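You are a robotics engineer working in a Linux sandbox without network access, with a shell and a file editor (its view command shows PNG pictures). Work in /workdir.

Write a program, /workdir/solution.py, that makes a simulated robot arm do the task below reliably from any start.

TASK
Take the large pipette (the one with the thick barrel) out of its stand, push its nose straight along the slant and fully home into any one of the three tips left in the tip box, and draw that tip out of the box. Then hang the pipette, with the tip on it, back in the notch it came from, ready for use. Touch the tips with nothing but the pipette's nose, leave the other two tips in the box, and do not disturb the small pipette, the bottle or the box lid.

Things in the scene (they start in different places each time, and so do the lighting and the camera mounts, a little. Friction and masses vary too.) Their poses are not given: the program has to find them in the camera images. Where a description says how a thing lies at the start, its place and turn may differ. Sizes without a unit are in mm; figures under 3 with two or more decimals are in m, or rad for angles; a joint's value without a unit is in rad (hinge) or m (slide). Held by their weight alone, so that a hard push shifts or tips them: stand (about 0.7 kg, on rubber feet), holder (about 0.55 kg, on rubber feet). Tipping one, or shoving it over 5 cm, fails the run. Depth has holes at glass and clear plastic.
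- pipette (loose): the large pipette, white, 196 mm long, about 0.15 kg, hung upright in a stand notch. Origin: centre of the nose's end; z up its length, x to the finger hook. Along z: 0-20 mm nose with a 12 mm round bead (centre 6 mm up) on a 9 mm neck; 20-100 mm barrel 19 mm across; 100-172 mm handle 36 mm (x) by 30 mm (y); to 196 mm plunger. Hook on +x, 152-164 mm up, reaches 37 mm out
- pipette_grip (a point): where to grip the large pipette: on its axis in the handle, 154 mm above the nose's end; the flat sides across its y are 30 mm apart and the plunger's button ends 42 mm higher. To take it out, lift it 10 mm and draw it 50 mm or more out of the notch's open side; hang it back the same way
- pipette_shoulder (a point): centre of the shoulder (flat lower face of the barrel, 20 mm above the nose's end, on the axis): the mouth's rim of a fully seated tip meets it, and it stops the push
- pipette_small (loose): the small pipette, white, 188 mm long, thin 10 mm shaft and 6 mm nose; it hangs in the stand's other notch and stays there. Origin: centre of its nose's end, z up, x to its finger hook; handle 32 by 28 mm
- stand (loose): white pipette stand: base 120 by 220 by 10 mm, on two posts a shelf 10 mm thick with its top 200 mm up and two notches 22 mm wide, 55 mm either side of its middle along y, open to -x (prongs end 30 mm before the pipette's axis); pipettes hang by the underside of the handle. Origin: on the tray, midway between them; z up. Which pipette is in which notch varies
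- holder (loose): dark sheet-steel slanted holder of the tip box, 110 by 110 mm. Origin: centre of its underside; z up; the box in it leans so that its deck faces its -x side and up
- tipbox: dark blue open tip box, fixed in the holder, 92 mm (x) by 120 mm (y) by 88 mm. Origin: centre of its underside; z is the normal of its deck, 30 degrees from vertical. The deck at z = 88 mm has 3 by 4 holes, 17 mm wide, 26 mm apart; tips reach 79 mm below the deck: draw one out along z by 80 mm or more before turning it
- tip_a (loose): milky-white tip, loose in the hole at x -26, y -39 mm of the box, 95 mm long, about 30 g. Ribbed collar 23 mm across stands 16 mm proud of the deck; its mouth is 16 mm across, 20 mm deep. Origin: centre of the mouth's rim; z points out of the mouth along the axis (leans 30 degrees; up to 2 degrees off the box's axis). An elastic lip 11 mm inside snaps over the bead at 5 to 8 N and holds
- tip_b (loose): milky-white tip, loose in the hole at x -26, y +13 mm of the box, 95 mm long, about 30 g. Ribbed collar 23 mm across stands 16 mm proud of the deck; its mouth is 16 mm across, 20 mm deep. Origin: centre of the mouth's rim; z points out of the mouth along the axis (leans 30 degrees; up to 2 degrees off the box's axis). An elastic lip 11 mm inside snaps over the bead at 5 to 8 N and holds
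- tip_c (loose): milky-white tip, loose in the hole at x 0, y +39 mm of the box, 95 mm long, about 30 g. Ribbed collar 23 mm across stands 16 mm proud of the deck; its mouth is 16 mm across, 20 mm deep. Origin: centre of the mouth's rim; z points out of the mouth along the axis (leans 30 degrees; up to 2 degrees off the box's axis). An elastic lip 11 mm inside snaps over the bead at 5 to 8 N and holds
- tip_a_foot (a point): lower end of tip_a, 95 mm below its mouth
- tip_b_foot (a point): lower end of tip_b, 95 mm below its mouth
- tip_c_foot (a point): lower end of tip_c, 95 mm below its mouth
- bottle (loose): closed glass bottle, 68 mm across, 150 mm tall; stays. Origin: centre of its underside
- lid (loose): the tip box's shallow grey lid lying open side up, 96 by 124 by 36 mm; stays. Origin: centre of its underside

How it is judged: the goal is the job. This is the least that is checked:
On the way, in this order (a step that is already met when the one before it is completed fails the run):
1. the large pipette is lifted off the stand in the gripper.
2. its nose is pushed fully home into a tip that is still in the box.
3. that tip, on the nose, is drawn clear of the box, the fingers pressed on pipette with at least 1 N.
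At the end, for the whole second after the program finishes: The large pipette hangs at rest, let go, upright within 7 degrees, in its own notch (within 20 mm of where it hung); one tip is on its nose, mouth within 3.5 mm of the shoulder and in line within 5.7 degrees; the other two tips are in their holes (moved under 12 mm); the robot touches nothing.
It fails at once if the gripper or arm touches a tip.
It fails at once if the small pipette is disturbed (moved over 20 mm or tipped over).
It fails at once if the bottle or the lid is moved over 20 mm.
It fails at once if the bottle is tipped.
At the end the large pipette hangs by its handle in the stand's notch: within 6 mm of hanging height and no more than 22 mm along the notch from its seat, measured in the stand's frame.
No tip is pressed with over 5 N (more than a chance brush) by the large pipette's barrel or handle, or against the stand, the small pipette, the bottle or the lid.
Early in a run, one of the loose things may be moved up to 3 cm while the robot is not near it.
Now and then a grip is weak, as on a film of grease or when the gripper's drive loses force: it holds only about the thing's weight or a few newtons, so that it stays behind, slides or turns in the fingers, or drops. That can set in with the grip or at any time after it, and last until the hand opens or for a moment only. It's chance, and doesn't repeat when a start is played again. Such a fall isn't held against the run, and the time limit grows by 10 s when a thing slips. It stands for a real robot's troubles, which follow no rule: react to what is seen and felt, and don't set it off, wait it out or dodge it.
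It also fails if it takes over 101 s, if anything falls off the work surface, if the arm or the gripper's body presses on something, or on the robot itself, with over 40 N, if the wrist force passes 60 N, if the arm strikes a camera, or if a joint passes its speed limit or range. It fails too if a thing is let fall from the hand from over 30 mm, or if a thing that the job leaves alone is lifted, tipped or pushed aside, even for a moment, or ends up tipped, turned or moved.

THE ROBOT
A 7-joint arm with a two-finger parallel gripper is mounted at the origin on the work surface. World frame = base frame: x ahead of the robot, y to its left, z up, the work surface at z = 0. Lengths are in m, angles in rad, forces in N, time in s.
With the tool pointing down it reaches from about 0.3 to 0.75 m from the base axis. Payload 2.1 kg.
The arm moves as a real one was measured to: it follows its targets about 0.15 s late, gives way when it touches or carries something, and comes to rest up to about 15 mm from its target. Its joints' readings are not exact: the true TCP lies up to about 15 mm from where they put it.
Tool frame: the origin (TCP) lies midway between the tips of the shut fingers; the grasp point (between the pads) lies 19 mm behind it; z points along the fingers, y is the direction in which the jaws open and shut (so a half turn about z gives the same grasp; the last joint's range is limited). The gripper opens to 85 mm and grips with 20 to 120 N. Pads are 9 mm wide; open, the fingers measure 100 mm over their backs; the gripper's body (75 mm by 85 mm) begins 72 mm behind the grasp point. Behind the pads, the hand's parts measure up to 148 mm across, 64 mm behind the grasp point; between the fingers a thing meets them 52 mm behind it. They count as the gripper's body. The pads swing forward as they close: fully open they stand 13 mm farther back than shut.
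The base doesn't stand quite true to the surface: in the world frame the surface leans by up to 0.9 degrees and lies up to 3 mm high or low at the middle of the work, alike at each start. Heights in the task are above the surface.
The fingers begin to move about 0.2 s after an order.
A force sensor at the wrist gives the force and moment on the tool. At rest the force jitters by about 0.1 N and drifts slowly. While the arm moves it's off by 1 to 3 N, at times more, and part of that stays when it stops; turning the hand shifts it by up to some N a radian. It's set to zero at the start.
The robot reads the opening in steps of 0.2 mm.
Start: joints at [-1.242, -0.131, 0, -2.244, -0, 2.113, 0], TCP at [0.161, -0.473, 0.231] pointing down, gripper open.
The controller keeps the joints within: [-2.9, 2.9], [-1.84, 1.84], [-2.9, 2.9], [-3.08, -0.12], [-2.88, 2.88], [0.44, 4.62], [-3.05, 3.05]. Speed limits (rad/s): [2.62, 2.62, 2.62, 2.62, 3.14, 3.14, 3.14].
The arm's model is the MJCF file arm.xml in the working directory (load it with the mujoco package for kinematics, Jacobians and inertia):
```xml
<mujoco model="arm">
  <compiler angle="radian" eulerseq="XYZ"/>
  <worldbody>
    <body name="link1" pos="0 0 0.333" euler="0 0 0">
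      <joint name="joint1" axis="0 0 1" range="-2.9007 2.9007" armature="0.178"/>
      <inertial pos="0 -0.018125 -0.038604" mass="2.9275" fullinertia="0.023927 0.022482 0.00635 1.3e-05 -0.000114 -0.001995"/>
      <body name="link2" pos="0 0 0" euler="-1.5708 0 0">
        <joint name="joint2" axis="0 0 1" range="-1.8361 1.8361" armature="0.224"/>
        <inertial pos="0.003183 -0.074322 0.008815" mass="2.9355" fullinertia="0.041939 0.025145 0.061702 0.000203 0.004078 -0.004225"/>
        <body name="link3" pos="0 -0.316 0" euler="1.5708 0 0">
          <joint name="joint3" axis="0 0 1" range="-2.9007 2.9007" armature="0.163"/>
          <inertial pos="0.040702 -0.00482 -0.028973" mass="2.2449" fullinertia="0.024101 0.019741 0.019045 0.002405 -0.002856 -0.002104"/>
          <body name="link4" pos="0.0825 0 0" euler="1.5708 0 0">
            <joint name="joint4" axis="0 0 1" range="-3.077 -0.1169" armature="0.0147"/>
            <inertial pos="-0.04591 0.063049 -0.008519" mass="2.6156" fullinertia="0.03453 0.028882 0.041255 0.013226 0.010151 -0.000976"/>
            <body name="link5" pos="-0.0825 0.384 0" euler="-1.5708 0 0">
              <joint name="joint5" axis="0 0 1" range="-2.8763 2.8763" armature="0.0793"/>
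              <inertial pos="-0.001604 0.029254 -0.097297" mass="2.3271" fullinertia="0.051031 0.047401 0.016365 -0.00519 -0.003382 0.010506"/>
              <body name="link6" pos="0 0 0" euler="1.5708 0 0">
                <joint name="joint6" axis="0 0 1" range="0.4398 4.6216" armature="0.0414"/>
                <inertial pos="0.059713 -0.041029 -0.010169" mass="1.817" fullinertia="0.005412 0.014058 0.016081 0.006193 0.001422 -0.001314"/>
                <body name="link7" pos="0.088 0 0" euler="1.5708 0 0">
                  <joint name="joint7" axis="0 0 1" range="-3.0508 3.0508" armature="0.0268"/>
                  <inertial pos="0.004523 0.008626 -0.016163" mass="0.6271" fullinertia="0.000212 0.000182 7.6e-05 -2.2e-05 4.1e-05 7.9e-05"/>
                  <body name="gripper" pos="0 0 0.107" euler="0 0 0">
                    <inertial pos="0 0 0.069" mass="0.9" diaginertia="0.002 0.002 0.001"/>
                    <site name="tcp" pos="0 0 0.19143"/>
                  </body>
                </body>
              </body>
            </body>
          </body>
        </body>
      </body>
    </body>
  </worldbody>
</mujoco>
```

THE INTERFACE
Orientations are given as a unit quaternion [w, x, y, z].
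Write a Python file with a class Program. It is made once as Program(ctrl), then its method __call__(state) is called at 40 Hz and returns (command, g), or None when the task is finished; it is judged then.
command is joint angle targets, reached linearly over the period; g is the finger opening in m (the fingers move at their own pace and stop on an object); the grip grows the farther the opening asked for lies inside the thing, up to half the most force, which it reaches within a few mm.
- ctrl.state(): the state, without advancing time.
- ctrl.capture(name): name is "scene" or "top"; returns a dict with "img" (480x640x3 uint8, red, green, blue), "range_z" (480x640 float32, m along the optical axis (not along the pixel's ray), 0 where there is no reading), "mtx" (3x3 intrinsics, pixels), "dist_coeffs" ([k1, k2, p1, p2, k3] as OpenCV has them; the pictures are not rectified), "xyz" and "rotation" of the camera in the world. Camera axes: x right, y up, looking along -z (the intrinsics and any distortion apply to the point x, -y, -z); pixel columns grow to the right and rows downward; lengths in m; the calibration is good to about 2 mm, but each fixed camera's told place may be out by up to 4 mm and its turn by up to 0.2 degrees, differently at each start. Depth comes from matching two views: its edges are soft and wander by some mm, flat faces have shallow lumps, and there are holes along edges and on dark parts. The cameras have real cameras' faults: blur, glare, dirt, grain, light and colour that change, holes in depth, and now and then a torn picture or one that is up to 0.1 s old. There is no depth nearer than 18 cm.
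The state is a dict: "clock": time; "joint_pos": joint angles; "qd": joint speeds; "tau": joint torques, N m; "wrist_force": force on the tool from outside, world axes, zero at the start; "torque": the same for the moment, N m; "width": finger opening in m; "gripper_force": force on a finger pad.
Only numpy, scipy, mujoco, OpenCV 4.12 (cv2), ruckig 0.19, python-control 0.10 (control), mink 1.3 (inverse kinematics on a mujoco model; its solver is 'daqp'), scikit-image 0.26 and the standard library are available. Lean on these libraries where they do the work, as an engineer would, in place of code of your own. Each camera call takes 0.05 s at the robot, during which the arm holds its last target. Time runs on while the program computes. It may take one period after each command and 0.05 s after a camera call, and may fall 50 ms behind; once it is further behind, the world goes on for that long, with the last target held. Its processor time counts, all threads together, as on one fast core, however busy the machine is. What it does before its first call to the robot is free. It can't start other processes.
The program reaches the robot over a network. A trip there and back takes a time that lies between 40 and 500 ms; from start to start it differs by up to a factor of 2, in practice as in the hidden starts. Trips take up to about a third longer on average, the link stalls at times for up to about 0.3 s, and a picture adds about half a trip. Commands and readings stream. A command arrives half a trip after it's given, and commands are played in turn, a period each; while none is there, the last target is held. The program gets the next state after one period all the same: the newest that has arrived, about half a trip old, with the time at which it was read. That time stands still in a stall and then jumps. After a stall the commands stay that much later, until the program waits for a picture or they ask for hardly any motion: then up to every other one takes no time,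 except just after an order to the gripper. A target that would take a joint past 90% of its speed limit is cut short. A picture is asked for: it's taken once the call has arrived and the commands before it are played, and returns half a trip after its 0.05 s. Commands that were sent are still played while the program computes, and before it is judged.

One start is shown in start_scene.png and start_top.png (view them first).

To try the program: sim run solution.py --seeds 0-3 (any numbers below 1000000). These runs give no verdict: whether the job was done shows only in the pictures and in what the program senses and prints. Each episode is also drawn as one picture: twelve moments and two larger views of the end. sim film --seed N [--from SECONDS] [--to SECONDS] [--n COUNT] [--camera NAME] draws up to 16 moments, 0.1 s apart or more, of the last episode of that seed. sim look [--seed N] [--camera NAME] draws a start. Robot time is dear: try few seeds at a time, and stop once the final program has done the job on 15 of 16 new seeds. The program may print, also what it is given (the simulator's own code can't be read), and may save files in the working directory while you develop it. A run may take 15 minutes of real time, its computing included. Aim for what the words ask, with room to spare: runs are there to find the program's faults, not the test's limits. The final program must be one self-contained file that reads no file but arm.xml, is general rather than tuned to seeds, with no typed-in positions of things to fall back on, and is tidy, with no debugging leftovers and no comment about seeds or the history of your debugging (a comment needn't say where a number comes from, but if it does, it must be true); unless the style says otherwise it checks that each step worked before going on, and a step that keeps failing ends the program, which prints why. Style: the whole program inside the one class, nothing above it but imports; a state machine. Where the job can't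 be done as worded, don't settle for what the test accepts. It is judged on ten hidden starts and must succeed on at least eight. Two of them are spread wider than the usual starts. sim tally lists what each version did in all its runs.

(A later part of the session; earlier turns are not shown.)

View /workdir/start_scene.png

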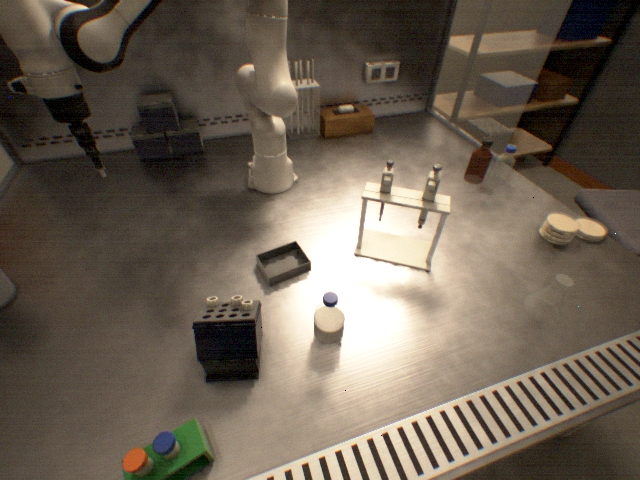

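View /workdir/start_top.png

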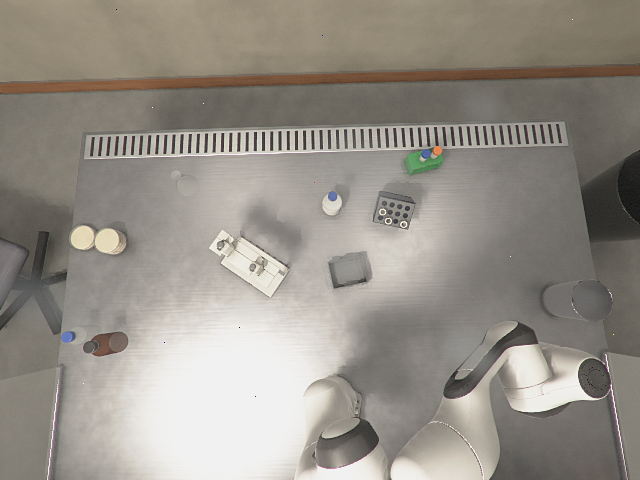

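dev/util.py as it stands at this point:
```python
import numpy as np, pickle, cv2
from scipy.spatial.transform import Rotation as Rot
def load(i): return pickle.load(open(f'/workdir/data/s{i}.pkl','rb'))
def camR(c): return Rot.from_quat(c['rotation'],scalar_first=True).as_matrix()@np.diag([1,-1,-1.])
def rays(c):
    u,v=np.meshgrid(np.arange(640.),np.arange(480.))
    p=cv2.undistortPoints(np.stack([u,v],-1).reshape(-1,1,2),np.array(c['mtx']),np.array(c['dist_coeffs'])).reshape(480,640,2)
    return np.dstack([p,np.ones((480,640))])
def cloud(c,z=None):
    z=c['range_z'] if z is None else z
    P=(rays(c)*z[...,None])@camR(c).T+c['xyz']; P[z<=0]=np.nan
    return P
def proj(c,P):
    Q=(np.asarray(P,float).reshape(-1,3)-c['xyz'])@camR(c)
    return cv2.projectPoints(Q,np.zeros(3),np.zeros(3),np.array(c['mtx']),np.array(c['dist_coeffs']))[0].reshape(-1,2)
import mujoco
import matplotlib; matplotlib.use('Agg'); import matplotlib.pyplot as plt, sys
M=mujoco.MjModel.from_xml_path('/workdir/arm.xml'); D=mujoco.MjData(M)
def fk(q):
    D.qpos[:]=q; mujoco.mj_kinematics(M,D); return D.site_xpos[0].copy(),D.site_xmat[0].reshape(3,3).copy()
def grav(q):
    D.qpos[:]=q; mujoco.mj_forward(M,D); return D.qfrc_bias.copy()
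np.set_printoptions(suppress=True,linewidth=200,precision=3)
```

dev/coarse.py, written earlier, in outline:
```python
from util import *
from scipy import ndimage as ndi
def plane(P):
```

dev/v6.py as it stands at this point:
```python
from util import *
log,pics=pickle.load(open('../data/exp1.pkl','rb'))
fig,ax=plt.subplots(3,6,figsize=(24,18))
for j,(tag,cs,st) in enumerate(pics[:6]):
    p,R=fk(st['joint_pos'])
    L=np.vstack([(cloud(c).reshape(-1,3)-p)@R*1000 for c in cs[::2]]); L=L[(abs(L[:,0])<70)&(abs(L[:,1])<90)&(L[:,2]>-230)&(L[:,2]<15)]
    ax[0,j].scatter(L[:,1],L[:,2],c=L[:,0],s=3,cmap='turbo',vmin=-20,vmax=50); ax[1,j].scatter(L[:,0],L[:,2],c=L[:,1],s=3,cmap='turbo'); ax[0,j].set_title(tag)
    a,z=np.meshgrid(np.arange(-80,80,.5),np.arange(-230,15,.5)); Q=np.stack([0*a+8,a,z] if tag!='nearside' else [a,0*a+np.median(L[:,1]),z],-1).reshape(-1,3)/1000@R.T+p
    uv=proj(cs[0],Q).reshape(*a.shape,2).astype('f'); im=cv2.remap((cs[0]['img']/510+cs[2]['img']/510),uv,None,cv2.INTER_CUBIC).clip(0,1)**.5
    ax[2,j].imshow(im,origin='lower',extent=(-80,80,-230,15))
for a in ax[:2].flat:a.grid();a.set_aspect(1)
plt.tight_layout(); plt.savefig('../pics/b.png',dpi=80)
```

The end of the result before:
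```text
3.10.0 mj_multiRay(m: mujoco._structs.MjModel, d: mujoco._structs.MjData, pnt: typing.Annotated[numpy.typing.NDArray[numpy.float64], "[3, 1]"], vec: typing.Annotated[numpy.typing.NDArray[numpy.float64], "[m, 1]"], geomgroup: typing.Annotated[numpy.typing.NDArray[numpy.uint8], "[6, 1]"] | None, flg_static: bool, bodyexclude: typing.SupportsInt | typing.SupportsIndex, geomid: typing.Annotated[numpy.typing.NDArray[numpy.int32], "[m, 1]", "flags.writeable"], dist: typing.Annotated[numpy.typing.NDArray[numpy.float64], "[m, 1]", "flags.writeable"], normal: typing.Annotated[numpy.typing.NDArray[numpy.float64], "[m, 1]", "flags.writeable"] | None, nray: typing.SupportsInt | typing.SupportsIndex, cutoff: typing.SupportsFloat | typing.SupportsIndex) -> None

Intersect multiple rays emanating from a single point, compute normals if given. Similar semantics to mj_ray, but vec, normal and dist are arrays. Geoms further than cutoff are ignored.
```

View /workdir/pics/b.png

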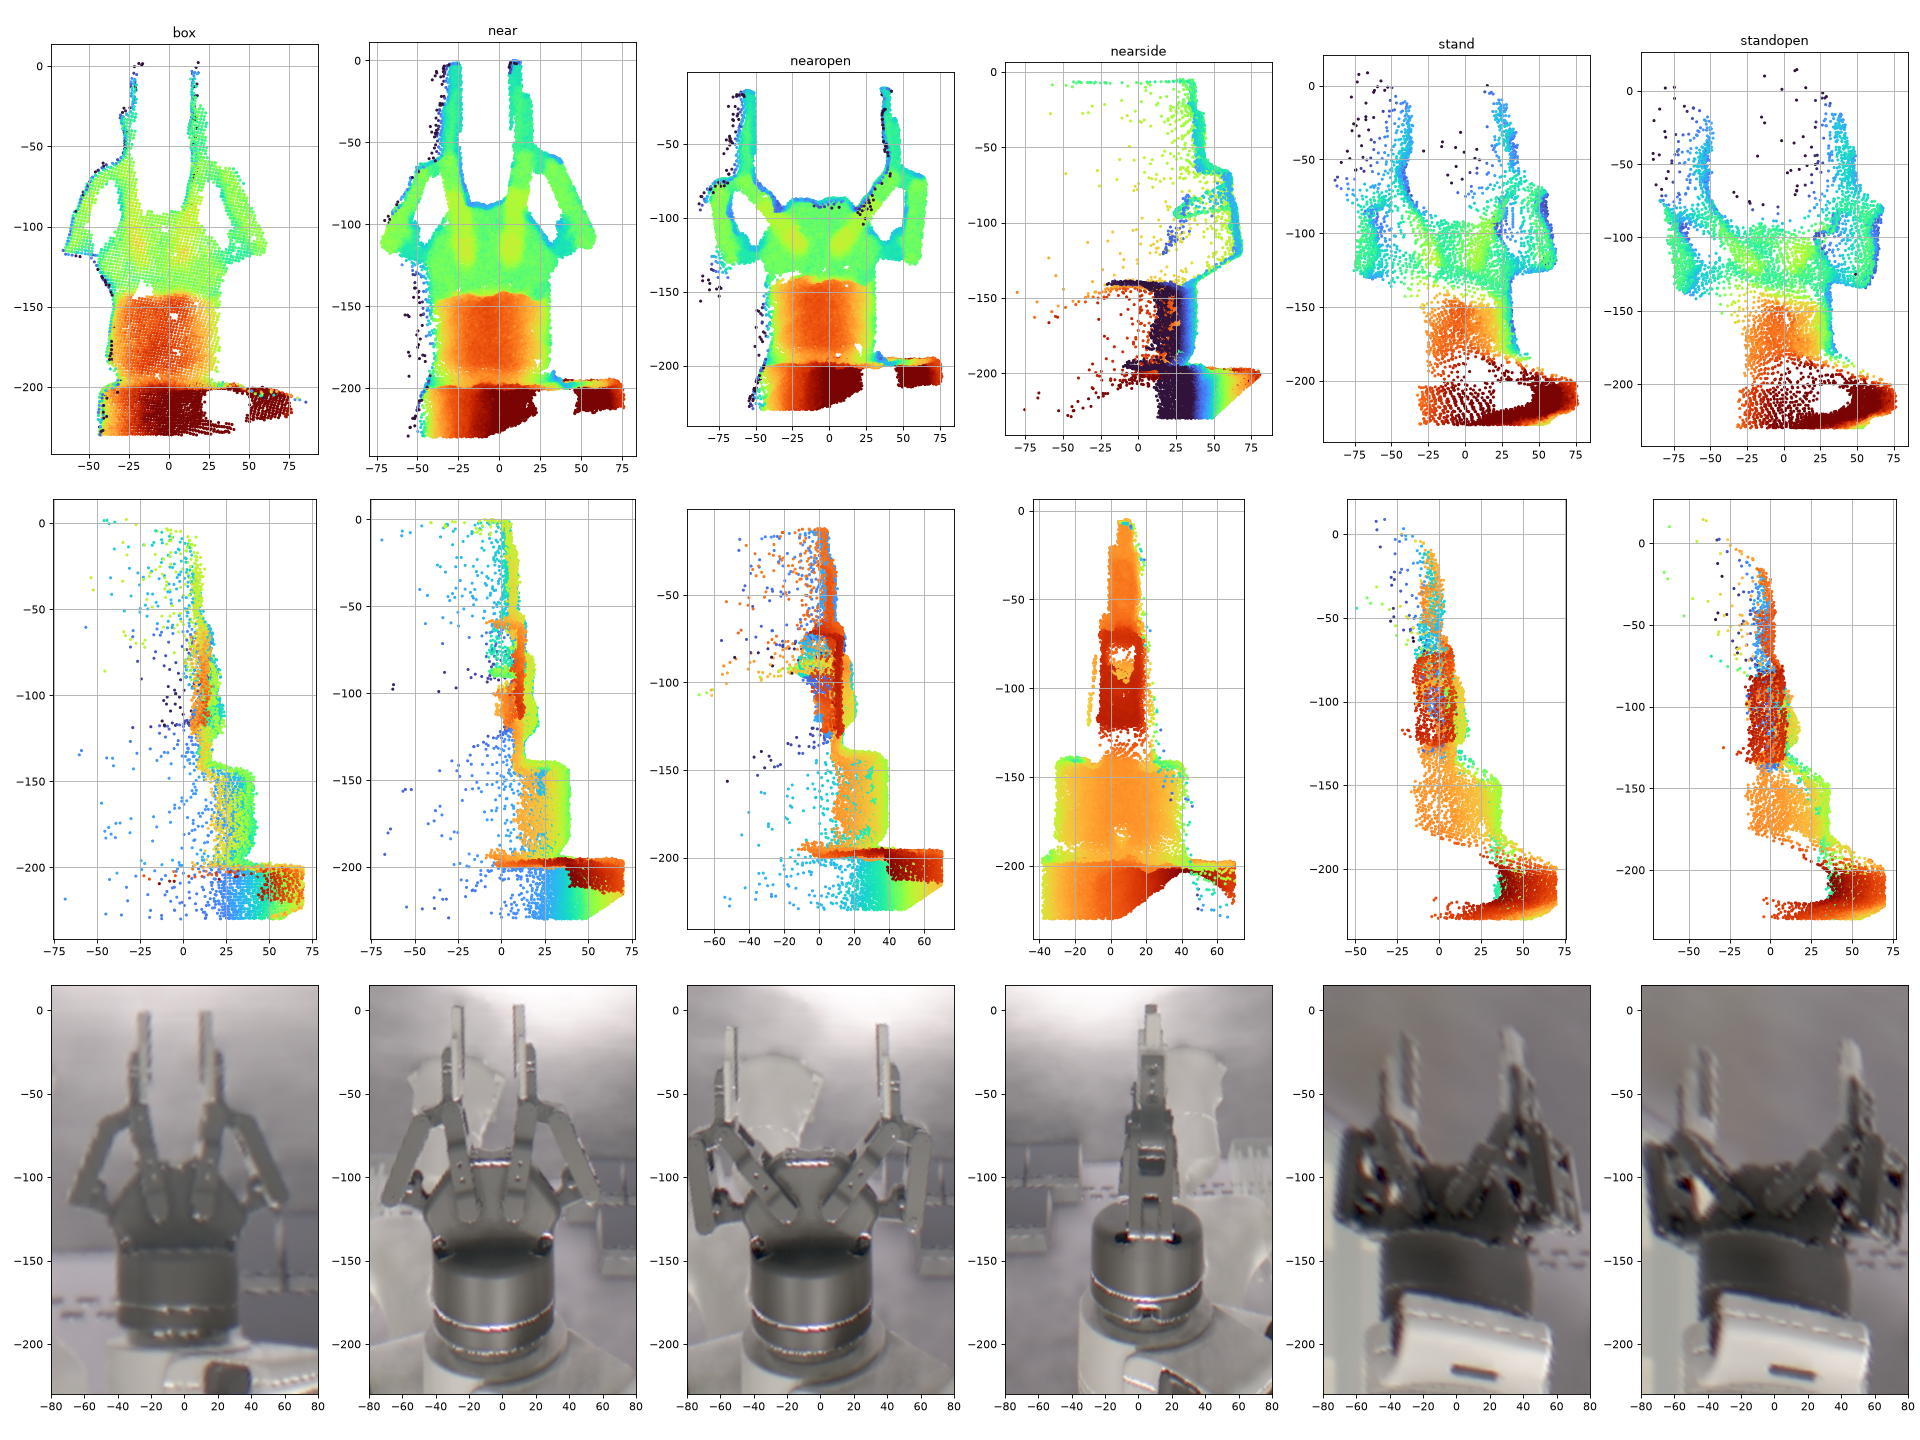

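```bash
cd /workdir/dev; cat > vis.py <<'E'
from itertools import product
from types import SimpleNamespace

import cv2
import mujoco
import numpy as np
from scipy import ndimage
from scipy.spatial.transform import Rotation


class Vision:
    # Shapes in mm, each in its own frame: ("box", x0, x1, y0, y1, z0, z1),
    # ("rod", x, y, radius, z0, z1) and ("ball", x, y, z, radius).
    PIPETTE = [("ball", 0, 0, 6, 6), ("rod", 0, 0, 4.5, 9, 20), ("rod", 0, 0, 9.5, 20, 100),
               ("box", -18, 18, -15, 15, 100, 172), ("box", 18, 37, -10, 10, 152, 164),
               ("rod", 0, 0, 4, 172, 188), ("rod", 0, 0, 11, 188, 196)]
    STAND = [("box", -60, 60, -110, 110, 0, 10), ("box", 11, 36, -110, 110, 190, 200),
             ("box", -30, 11, -110, -66, 190, 200), ("box", -30, 11, -44, 44, 190, 200),
             ("box", -30, 11, 66, 110, 190, 200),
             ("box", 22, 36, -106, -92, 10, 190), ("box", 22, 36, 92, 106, 10, 190)]
    TIP_HOLES = [(-26, -39), (-26, 13), (0, 39)]
    BOX = ([("box", -46, 46, -60, 60, -88, 0)]
           + [("rod", x, y, 8.5, -1, 0.1) for x in (-26, 0, 26) for y in (-39, -13, 13, 39)]
           + [("rod", x, y, 11.5, 0, 16) for x, y in TIP_HOLES]
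           + [("rod", x, y, 8, 15, 16.1) for x, y in TIP_HOLES])
    OPEN_HAND = [("box", -4.5, 4.5, 42.5, 49, -51, -13), ("box", -4.5, 4.5, -49, -42.5, -51, -13),
                 ("box", -7.5, 7.5, 45, 55, -74, -35), ("box", -7.5, 7.5, -55, -45, -74, -35),
                 ("box", -12, 12, 59, 73, -131, -72), ("box", -12, 12, -73, -59, -131, -72),
                 ("box", -15, 15, -36, 36, -140, -90), ("rod", 0, 0, 37.5, -198, -140),
                 ("rod", 0, 0, 44, -230, -198)]
    DECK_HEIGHT = 0.120
    DECK_SLANT = np.radians(30)

    def __init__(self):
        self.rays = {}
        self.shapes = {name: self.build_shape(parts) for name, parts in
                       dict(stand=self.STAND, box=self.BOX, hand=self.OPEN_HAND, pipette=self.PIPETTE).items()}

    # ------------------------------------------------------------------ geometry

    @staticmethod
    def frame(xyz=(0, 0, 0), turn=(0, 0, 0)):
        """A 4x4 pose from a position and a rotation vector."""
        pose = np.eye(4)
        pose[:3, :3] = cv2.Rodrigues(np.array(turn, float))[0]
        pose[:3, 3] = xyz
        return pose

    @staticmethod
    def place(pose, points):
        return np.asarray(points) @ pose[:3, :3].T + pose[:3, 3]

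    @staticmethod
    def offset(origin, pose):
        """Position and rotation vector of a pose in the frame of another."""
        local = np.linalg.inv(origin) @ pose
        return np.r_[local[:3, 3], Rotation.from_matrix(local[:3, :3]).as_rotvec()]

    @staticmethod
    def unit(vectors):
        return vectors / (np.linalg.norm(vectors, axis=-1, keepdims=True) + 1e-12)

    # -------------------------------------------------------------- shape models

    def line(self, start, end):
        """Samples of a straight edge, as rows of point and tangent."""
        count = max(2, int(np.linalg.norm(end - start) / 0.004))
        share = (np.arange(count)[:, None] + 0.5) / count
        return np.c_[start + share * (end - start), np.tile(self.unit(end - start), (count, 1))]

    @staticmethod
    def circle(centre, radius, across=(1, 0, 0), up=(0, 1, 0)):
        """Samples of a round edge, as rows of point and tangent."""
        angle = np.linspace(0, 2 * np.pi, max(12, int(radius * 1600)), endpoint=False)[:, None]
        cos, sin = np.cos(angle), np.sin(angle)
        return np.c_[centre + radius * (cos * across + sin * up), cos * up - sin * across]

    def build_shape(self, parts):
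        """A MuJoCo model of the parts for ray casting, with samples of their sharp edges."""
        geoms, edges = [], []
        for kind, *sizes in parts:
            v = np.array(sizes) / 1000
            if kind == "box":
                centre, size = (v[0::2] + v[1::2]) / 2, (v[1::2] - v[0::2]) / 2
                corners = np.array(list(product(*v.reshape(3, 2))))
                edges += [self.line(corners[i], corners[i + bit])
                          for i in range(8) for bit in (1, 2, 4) if not i & bit]
            elif kind == "rod":
                centre, size = (v[0], v[1], (v[3] + v[4]) / 2), (v[2], (v[4] - v[3]) / 2)
                edges += [self.circle((v[0], v[1], z), v[2]) for z in v[3:]]
            else:
                centre, size = v[:3], v[3:]
            geoms.append('<geom type="{}" pos="{}" size="{}"/>'.format(
                {"box": "box", "rod": "cylinder", "ball": "sphere"}[kind],
                " ".join(map(str, centre)), " ".join(map(str, size))))
        model = mujoco.MjModel.from_xml_string(f"<mujoco><worldbody>{''.join(geoms)}</worldbody></mujoco>")
        data = mujoco.MjData(model)
        mujoco.mj_forward(model, data)
        return SimpleNamespace(model=model, data=data, edges=np.vstack(edges))

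    @staticmethod
    def cast(shape, eye, directions):
        """Distance (negative on a miss) and surface normal along rays in the shape's frame."""
        count = len(directions)
        distance, normal = np.zeros(count), np.zeros(3 * count)
        mujoco.mj_multiRay(shape.model, shape.data, eye, directions.ravel(), None, True, -1,
                           np.zeros(count, np.int32), distance, normal, count, 10.0)
        return distance, normal.reshape(-1, 3)

    def outline(self, shape, pose, view):
        """The sharp edges and silhouettes that the camera can see, in the shape's frame."""
        eye = self.place(np.linalg.inv(pose), view.eye)
        edges = [shape.edges]
        for kind, centre, size in zip(shape.model.geom_type, shape.model.geom_pos, shape.model.geom_size):
            sight = self.unit(eye - centre)
            side = self.unit(np.array([-sight[1], sight[0], 0]))
            if kind == mujoco.mjtGeom.mjGEOM_SPHERE:
                edges.append(self.circle(centre, size[0], side, np.cross(sight, side)))
            elif kind == mujoco.mjtGeom.mjGEOM_CYLINDER and size[1] > 0.002:
                edges += [self.line(rim - (0, 0, size[1]), rim + (0, 0, size[1]))
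                          for rim in (centre - size[0] * side, centre + size[0] * side)]
        edges = np.vstack(edges)
        reach = edges[:, :3] - eye
        distance, _ = self.cast(shape, eye, self.unit(reach))
        return edges[(distance < 0) | (distance > np.linalg.norm(reach, axis=1) - 0.0008)]

    def surface(self, shape, pose, view, margin=0):
        """Visible surface points and normals in the shape's frame, `margin` pixels off all edges."""
        pixels, _ = self.project(view, self.place(pose, shape.edges[:, :3]))
        left, top = np.clip(pixels.min(0) - 6, 0, (638, 478)).astype(int)
        right, bottom = np.clip(pixels.max(0) + 6, 2, (640, 480)).astype(int)
        rays = view.rays[top:bottom, left:right]
        directions = self.unit(rays.reshape(-1, 3) @ view.axes.T @ pose[:3, :3])
        eye = self.place(np.linalg.inv(pose), view.eye)
        distance, normal = self.cast(shape, eye, directions)
        keep = distance > 0
        if margin:
            layers = np.c_[normal, distance / (0.02 * margin)].reshape(*rays.shape[:2], 4)
            spread = cv2.morphologyEx(layers, cv2.MORPH_GRADIENT, np.ones((2 * margin + 1,) * 2))
            keep &= spread.max(2).ravel() < 0.9
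        return eye + directions[keep] * distance[keep, None], normal[keep]

    # ------------------------------------------------------------- model fitting

    @staticmethod
    def project(view, points):
        """Pixels and depths of world points."""
        local = (points - view.eye) @ view.axes
        x, y = local[..., 0] / local[..., 2], local[..., 1] / local[..., 2]
        k1, k2, p1, p2, k3 = view.distortion
        r2 = x * x + y * y
        gain = 1 + r2 * (k1 + r2 * (k2 + r2 * k3)) + 2 * p1 * y + 2 * p2 * x
        flat = np.stack([x * gain + p2 * r2, y * gain + p1 * r2], -1)
        return flat * view.matrix.diagonal()[:2] + view.matrix[:2, 2], local[..., 2]

    @staticmethod
    def sample(image, pixels, mode=cv2.INTER_LINEAR):
        grid = pixels.astype(np.float32).reshape(len(pixels), -1, 2)
        return cv2.remap(image, grid, None, mode).reshape(pixels.shape[:-1] + image.shape[2:])

    def depth_gap(self, view, points):
        """How far behind each world point the measured surface lies; NaN without a reading."""
        pixels, depth = self.project(view, points)
        seen = self.sample(view.depth, pixels, cv2.INTER_NEAREST)
        return np.where(seen > 0, seen - depth, np.nan)

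    def edge_normals(self, edges, pose, view):
        pixels, _ = self.project(view, self.place(pose, edges[:, :3]))
        ahead, _ = self.project(view, self.place(pose, edges[:, :3] + 0.001 * edges[:, 3:]))
        return pixels, self.unit(ahead - pixels)[:, ::-1] * (1, -1)

    @staticmethod
    def spread_over(poses, points, most):
        """Up to `most` of the points, placed at each of the poses."""
        points = points[::len(points) // most + 1]
        poses = np.asarray(poses)
        return points @ poses[:, :3, :3].transpose(0, 2, 1) + poses[:, None, :3, 3]

    def depth_scores(self, shape, pose, view, poses, tolerance=0.012):
        """Agreement with the depth image, 0 to 1, of each of several poses near `pose`."""
        points, _ = self.surface(shape, pose, view)
        if not len(points):
            return np.zeros(len(poses))
        gap = self.depth_gap(view, self.spread_over(poses, points, 300))
        return np.nan_to_num(1 - np.minimum((gap / tolerance) ** 2, 1), nan=0.3).mean(1)

    def edge_scores(self, shape, pose, view, poses):
        """Agreement with the picture's edges, 0 to 1, of each of several poses near `pose`."""
        edges = self.outline(shape, pose, view)
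        edges = edges[::len(edges) // 400 + 1]
        _, normals = self.edge_normals(edges, pose, view)
        pixels, _ = self.project(view, self.spread_over(poses, edges[:, :3], 401))
        slope = self.sample(view.slope, pixels)
        return ((slope * normals).sum(2) ** 2 / ((slope ** 2).sum(2) + self.FAINT_EDGE ** 2)).mean(1)

    FAINT_EDGE = 4.0

    def edge_rows(self, edges, pose, view, reach):
        """Least-squares rows (Jacobian, residual, weight) that pull edges onto those in the picture."""
        pixels, normals = self.edge_normals(edges, pose, view)
        steps = np.arange(-2 * reach - 0.5, 2 * reach + 0.6, 0.25)
        probes = pixels[:, None] + steps[:, None] * normals[:, None]
        slope = np.abs((self.sample(view.slope, probes, cv2.INTER_CUBIC) * normals[:, None]).sum(2))
        slope = ndimage.gaussian_filter1d(slope, 1.2, axis=1, mode="nearest")
        peaks = (slope[:, 1:-1] > slope[:, :-2]) & (slope[:, 1:-1] >= slope[:, 2:])
        best = 1 + np.argmax(peaks * np.sqrt(slope[:, 1:-1]) * np.exp(-0.5 * (steps[1:-1] / reach) ** 2), 1)
        before, peak, after = (slope[np.arange(len(best)), best + k] for k in (-1, 0, 1))
        miss = steps[best] + 0.125 * np.clip((after - before) / (2 * peak - before - after + 1e-9), -1, 1)
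        weight = peaks.any(1) * peak ** 2 / (peak ** 2 + self.FAINT_EDGE ** 2) / (1 + (miss / reach * 1.5) ** 2) ** 2
        points = self.place(pose, edges[:, :3])
        moved, _ = self.project(view, points[:, None] + 1e-4 * pose[:3, :3].T)
        along = ((moved - pixels[:, None]) * normals[:, None]).sum(2) / 1e-4
        return np.c_[along, np.cross(edges[:, :3], along)], miss, weight

    def depth_rows(self, points, normals, pose, view, reach):
        """Least-squares rows (Jacobian, residual, weight) that pull faces onto the measured depth."""
        world = self.place(pose, points)
        sight = (world - view.eye) / self.project(view, world)[1][:, None]
        miss = self.depth_gap(view, world) * (sight @ pose[:3, :3] * normals).sum(1)
        weight = 1 / (1 + (miss / (0.004 * reach)) ** 2) ** 2 / 0.008 ** 2
        return np.c_[normals, np.cross(points, normals)], np.nan_to_num(miss), np.nan_to_num(weight)

    def refine(self, shape, pose, views, prior, slack):
        """Gauss-Newton fit to edges and depth; `slack` is the prior's spread in its six coordinates."""
        for reach in (2.0, 1.0):
            edges = [(self.outline(shape, pose, view), view) for view in views]
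            faces = [(*self.surface(shape, pose, view, 2), view) for view in views if view.name == "scene"]
            for _ in range(4):
                rows = [(np.eye(6), self.offset(pose, prior), 1 / np.square(slack))]
                rows += [self.edge_rows(edge, pose, view, reach) for edge, view in edges]
                rows += [self.depth_rows(points, normals, pose, view, reach)
                         for points, normals, view in faces if len(points)]
                jacobian, miss, weight = (np.concatenate(column) for column in zip(*rows))
                step = np.linalg.solve(jacobian.T * weight @ jacobian, jacobian.T @ (weight * miss))
                pose = pose @ self.frame(step[:3], step[3:])
        return pose

    def shifts(self, pose, reach, step):
        """Copies of a pose moved over a grid along its own axes."""
        grid = np.array(list(product(*(np.arange(-r, r + step / 2, step) for r in reach))))
        poses = np.tile(pose, (len(grid), 1, 1))
        poses[:, :3, 3] = self.place(pose, grid)
        return poses

    # ---------------------------------------------------------------- perception

    def make_view(self, name, shots):
        """Merge pictures of a still scene from one camera."""
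        matrix, distortion = np.array(shots[0]["mtx"]), np.array(shots[0]["dist_coeffs"])
        if name not in self.rays:
            grid = np.dstack(np.meshgrid(np.arange(640.0), np.arange(480.0)))
            flat = cv2.undistortPoints(grid.reshape(-1, 1, 2), matrix, distortion).reshape(grid.shape)
            self.rays[name] = np.dstack([flat, np.ones(grid.shape[:2])])
        grey = np.mean([cv2.cvtColor(shot["img"].astype(np.float32), cv2.COLOR_RGB2GRAY) for shot in shots], 0)
        grey = 20 * np.sqrt(grey + 10)
        depths = np.array([shot["range_z"] for shot in shots])
        return SimpleNamespace(
            name=name, matrix=matrix, distortion=distortion, rays=self.rays[name], eye=np.array(shots[0]["xyz"]),
            axes=Rotation.from_quat(shots[0]["rotation"], scalar_first=True).as_matrix() * (1, -1, -1),
            slope=np.dstack([cv2.Scharr(grey, -1, 1, 0), cv2.Scharr(grey, -1, 0, 1)]) / 32,
            depth=depths.sum(0) / np.maximum((depths > 0).sum(0), 1).astype(np.float32), img=shots[0]['img'])
E
cat > t1.py <<'E'
from util import *
from vis import Vision
from coarse import plane, clusters
import time
V=Vision()
def draw(ax,shape,pose,v,pad=8,col='r'):
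    e=V.outline(shape,pose,v); uv,_=V.project(v,V.place(pose,e[:,:3])); ax.imshow(v.img,interpolation='bicubic'); ax.plot(*uv.T,col+'.',ms=1.5)
    ax.set_xlim(uv[:,0].min()-pad,uv[:,0].max()+pad); ax.set_ylim(uv[:,1].max()+pad,uv[:,1].min()-pad); ax.axis('off')
if __name__=='__main__':
  fig,ax=plt.subplots(6,8,figsize=(24,18)); out={}
  for i in range(12):
    d=load(i); s=V.make_view('scene',d['scene'][:2]); t=V.make_view('top',d['top'][:2])
    p=plane(cloud(d['scene'][0],s.depth)); h=p@[.55,0,1]; s.depth*=(s.eye[2]+.001)/(s.eye[2]-h); P=cloud(d['scene'][0],s.depth); p=plane(P)
    T=V.frame((0,0,p[2]),(p[1],-p[0],0)); P=V.place(np.linalg.inv(T),P.reshape(-1,3)); P=P[(P[:,0]>.2)&(np.hypot(P[:,0],P[:,1])<.9)]
    for k,(nm,lo,hi,B) in enumerate((('stand',.19,.21,np.eye(4)),('box',.09,.15,V.frame((-.03,0,.12),(0,-V.DECK_SLANT,0))))):
        t0=time.time(); sh=V.shapes[nm]; Q=max(clusters(P[(P[:,2]>lo)&(P[:,2]<hi)]),key=len); c=Q.mean(0); best=(0,)
        for a in np.radians(np.arange(-80,81,10)):
            g=T@V.frame((c[0],c[1],0),(0,0,a)); C=V.shifts(g,(.02,.02,0),.005)@B; sc=V.depth_scores(sh,g@B,s,C)
            if sc.max()>best[0]: best=(sc.max(),C[sc.argmax()])
        t1=time.time(); X=V.refine(sh,best[1],[s],best[1],[.02,.02,.02,.1,.1,.1]); t2=time.time()
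        C=V.shifts(X,(.012,.012,0),.002); Y=C[V.edge_scores(sh,X,t,C).argmax()]; Y=V.refine(sh,Y,[t],X,[.02,.02,.002,.002,.002,.1])
        Z=np.linalg.inv(T)@X; out[i,nm]=(X,Y,T)
        print(i,nm,round(best[0],2),V.depth_scores(sh,X,s,[X]),V.edge_scores(sh,X,s,[X]),V.edge_scores(sh,Y,t,[Y]),Z[:3,3]*1000,Rot.from_matrix(Z[:3,:3]).as_euler('ZYX',degrees=True).round(1),(V.offset(X,Y)*1000).round(1),round(t1-t0,2),round(t2-t1,2))
        draw(ax.flat[4*i+2*k],sh,X,s); draw(ax.flat[4*i+2*k+1],sh,Y,t)
  pickle.dump(out,open('../data/fit.pkl','wb'))
  plt.tight_layout(pad=.1); plt.savefig('../pics/b.png',dpi=85)
E
OMP_NUM_THREADS=1 python t1.py | sort -k2,2 -s
```

View /workdir/pics/b.png

```text
0 box 0.73 [0.843] [0.718] [0.796] [ 519.689 -153.171  117.493] [ -7.  -29.2  -0.5] [ 7.5  3.7 -0.8 -0.2 -0.1 -2.5] 0.03 0.01
1 box 0.65 [0.815] [0.664] [0.836] [ 574.91  -118.501  116.268] [-44.5 -30.4   3.1] [ -7.8   3.5  -0.1  -0.2  -0.6 -30. ] 0.03 0.02
2 box 0.71 [0.833] [0.767] [0.734] [ 609.123 -164.284  116.693] [ -2.1 -29.4   0.1] [ 5.5 -1.5 -0.   0.1 -0.  16.2] 0.03 0.01
3 box 0.69 [0.904] [0.724] [0.824] [ 587.703 -153.021  114.865] [-37.1 -29.9   0.5] [ 1.5 -1.4 -0.2 -0.3 -0.3  1.3] 0.03 0.02
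4 box 0.79 [0.896] [0.662] [0.785] [ 542.172 -149.985  116.544] [ -1.2 -29.4  -0.4] [-2.1 -2.  -0.8 -0.3  0.2  0.9] 0.03 0.01
5 box 0.68 [0.824] [0.762] [0.812] [ 577.833 -175.196  115.541] [-31.6 -29.8   0.5] [-3.6  0.6 -0.8 -0.   0.3 -2.2] 0.03 0.02
6 box 0.69 [0.888] [0.731] [0.723] [ 545.819 -192.417  115.109] [-48.9 -30.    0.4] [-0.6 -2.7  0.2 -0.  -0.1 -0.2] 0.03 0.02
7 box 0.73 [0.868] [0.685] [0.825] [ 592.234 -120.069  116.513] [ -0.8 -30.2   0.1] [ 0.5 -1.7  0.4 -0.  -0.2 21.2] 0.03 0.02
8 box 0.69 [0.834] [0.731] [0.832] [587.361 -78.631 116.362] [-39.1 -29.2   0.8] [-3.1 -5.4  0.5 -0.3 -0.3 28.6] 0.03 0.01
9 box 0.68 [0.871] [0.739] [0.808] [651.368 -93.098 115.167] [-35.1 -30.2   0.9] [ 5.8  4.2 -0.3 -0.8 -0.1 -4.7] 0.03 0.02
10 box 0.68 [0.852] [0.804] [0.818] [ 546.331 -140.092  116.024] [-44.2 -29.6   0.7] [ 1.6 -3.9 -0.8 -0.  -0.4 -4.2] 0.03 0.02
11 box 0.7 [0.856] [0.704] [0.699] [ 540.452 -248.67   116.35 ] [-17.1 -30.3  -0.1] [-2.1  1.   0.3  0.3 -0.2  2.1] 0.03 0.02
0 stand 0.82 [0.794] [0.677] [0.518] [569.657 190.709   0.233] [-29.3  -0.1  -0.2] [ 6.8  5.8 -1.1 -0.1 -0.  14. ] 0.05 0.02
1 stand 0.52 [0.521] [0.509] [0.487] [583.89 374.63   0.56] [29.6  0.6  0.9] [ -0.5   7.5  -0.1   0.   -0.3 -37.2] 0.05 0.02
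2 stand 0.78 [0.769] [0.622] [0.619] [617.501 260.503  -0.185] [-2.3  0.5 -0.3] [  5.4   1.5  -0.9  -0.2  -1.4 -11.5] 0.05 0.03
3 stand 0.7 [0.728] [0.649] [0.673] [557.411 175.727   0.057] [13.5  0.2 -0. ] [ 0.2 -0.3  0.   0.3  0.8  5.8] 0.04 0.03
4 stand 0.78 [0.765] [0.683] [0.713] [504.826 305.186  -0.101] [ 2.1  0.3 -0.2] [ 0.9 -4.6 -0.4 -0.   0.5  5.9] 0.04 0.02
5 stand 0.8 [0.764] [0.739] [0.62] [564.781 289.934   0.049] [-20.9   1.    0.1] [ 1.3  1.5 -1.7 -0.1 -2.6  4.5] 0.04 0.02
6 stand 0.73 [0.751] [0.678] [0.688] [500.971 329.96    0.764] [-16.1   0.5   0.5] [-4.1 -3.2  0.7 -0.3 -0.9 20.6] 0.04 0.02
7 stand 0.7 [0.722] [0.621] [0.67] [468.914 247.293  -0.847] [ 7.8 -0.  -1. ] [ -2.1  -7.    0.3   0.9   2.4 -39.4] 0.04 0.02
8 stand 0.49 [0.511] [0.487] [0.471] [433.702 400.814  -0.51 ] [40.2  0.5  1.2] [ -0.3   6.4  -0.    0.6  -0.8 -55.9] 0.04 0.02
9 stand 0.68 [0.714] [0.554] [0.687] [501.701 201.586   0.191] [19.3  0.1 -0.5] [ 10.2  -0.8  -0.5   1.3   1.8 -50.1] 0.04 0.02
10 stand 0.81 [0.789] [0.723] [0.655] [661.171 290.76    0.575] [-19.8   0.5   0.5] [-1.2 -3.7  0.1 -0.1  0.3 20.8] 0.05 0.02
11 stand 0.79 [0.805] [0.686] [0.614] [441.531 139.287  -0.653] [-41.1   0.3   0.1] [-4.5 -0.2 -0.9 -0.1  1.1 -4.4] 0.04 0.02
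```

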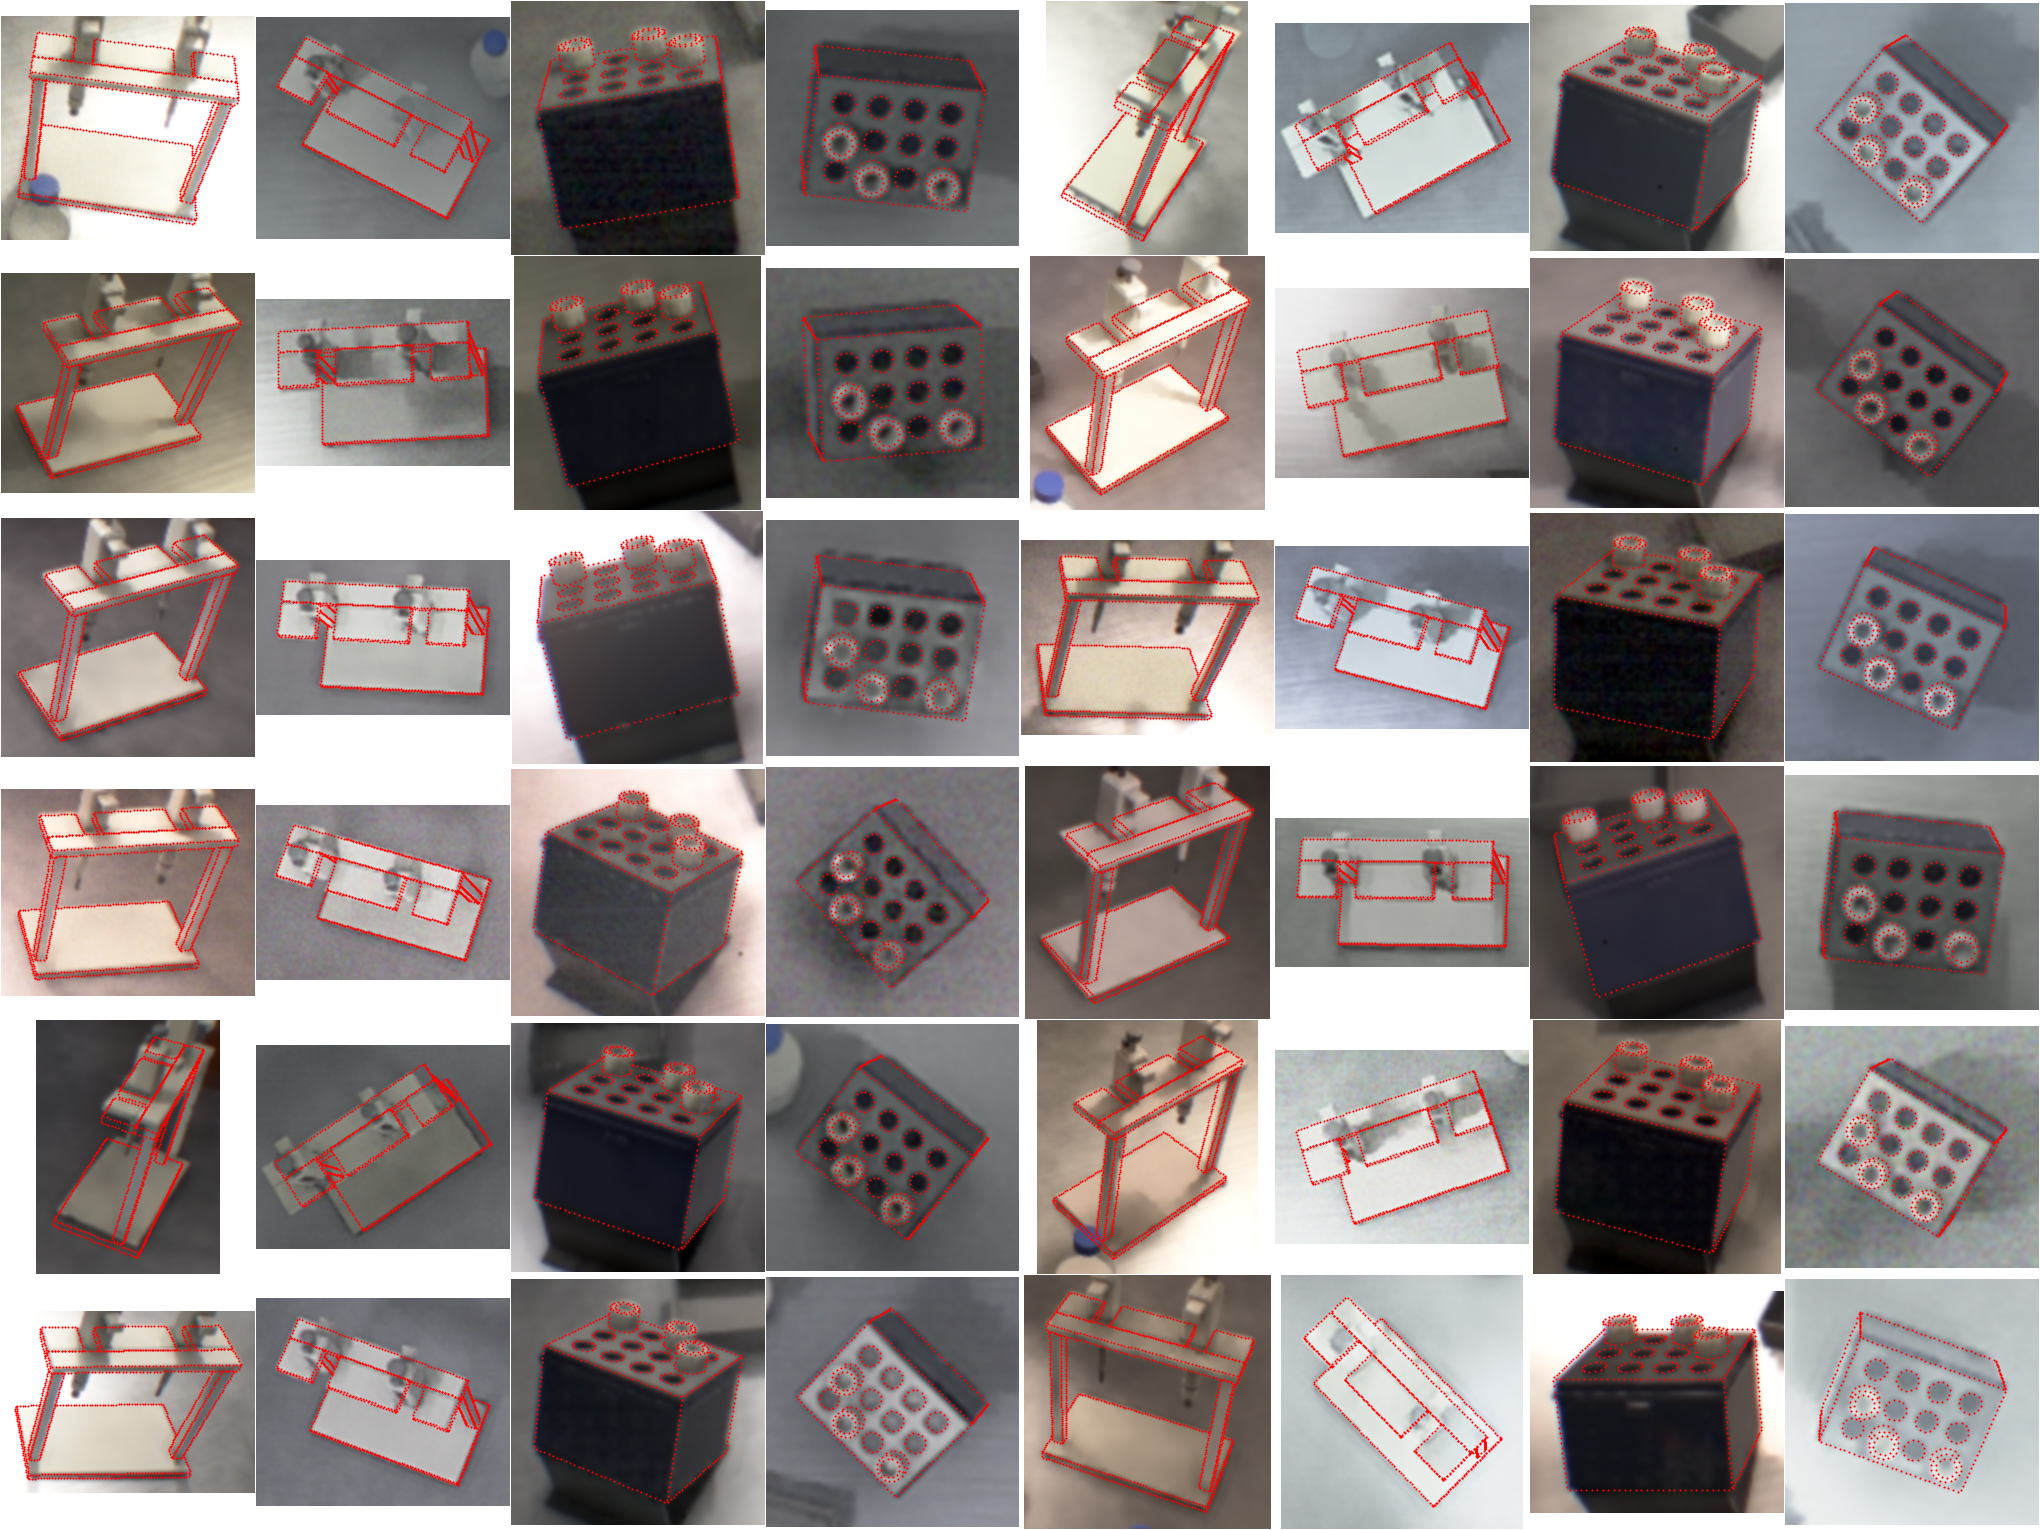

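```bash
cd /workdir/dev; cat > t2.py <<'E'
from t1 import *
F=pickle.load(open('../data/fit.pkl','rb'))
side={0:-1,5:1,6:1,10:-1,11:1,4:-1,2:-1,3:-1}
fig,ax=plt.subplots(2,12,figsize=(24,12))
for r,sg in enumerate((1,-1)):
  for j,(i,mode) in enumerate([(0,'x'),(5,'x'),(10,'x'),(11,'x'),(6,'x'),(2,'y'),(3,'y'),(4,'y'),(10,'y'),(5,'y'),(3,'y0'),(4,'y0')]):
    d=load(i); X=F[i,'stand'][0]; y0=55*side[i]*sg
    a,z=np.meshgrid(np.arange(-40,45,.5),np.arange(-10,210,.5))
    Q=np.stack([0*a,a+y0,z+100] if mode=='x' else [a,0*a+y0-(14 if mode=='y' else 0),z+100],-1).reshape(-1,3)/1000
    uv=proj(d['scene'][0],V.place(X,Q)).reshape(*a.shape,2).astype('f'); im=cv2.remap(np.mean([c['img'] for c in d['scene']],0)/255,uv,None,cv2.INTER_CUBIC)
    ax[r,j].imshow((im/im.max()).clip(0,1),origin='lower',extent=(-40,45,-10,210)); ax[r,j].set_title(f'{i}{mode}')
plt.tight_layout(pad=.1); plt.savefig('../pics/b.png',dpi=85)
E
python t2.py
```

View /workdir/pics/b.png

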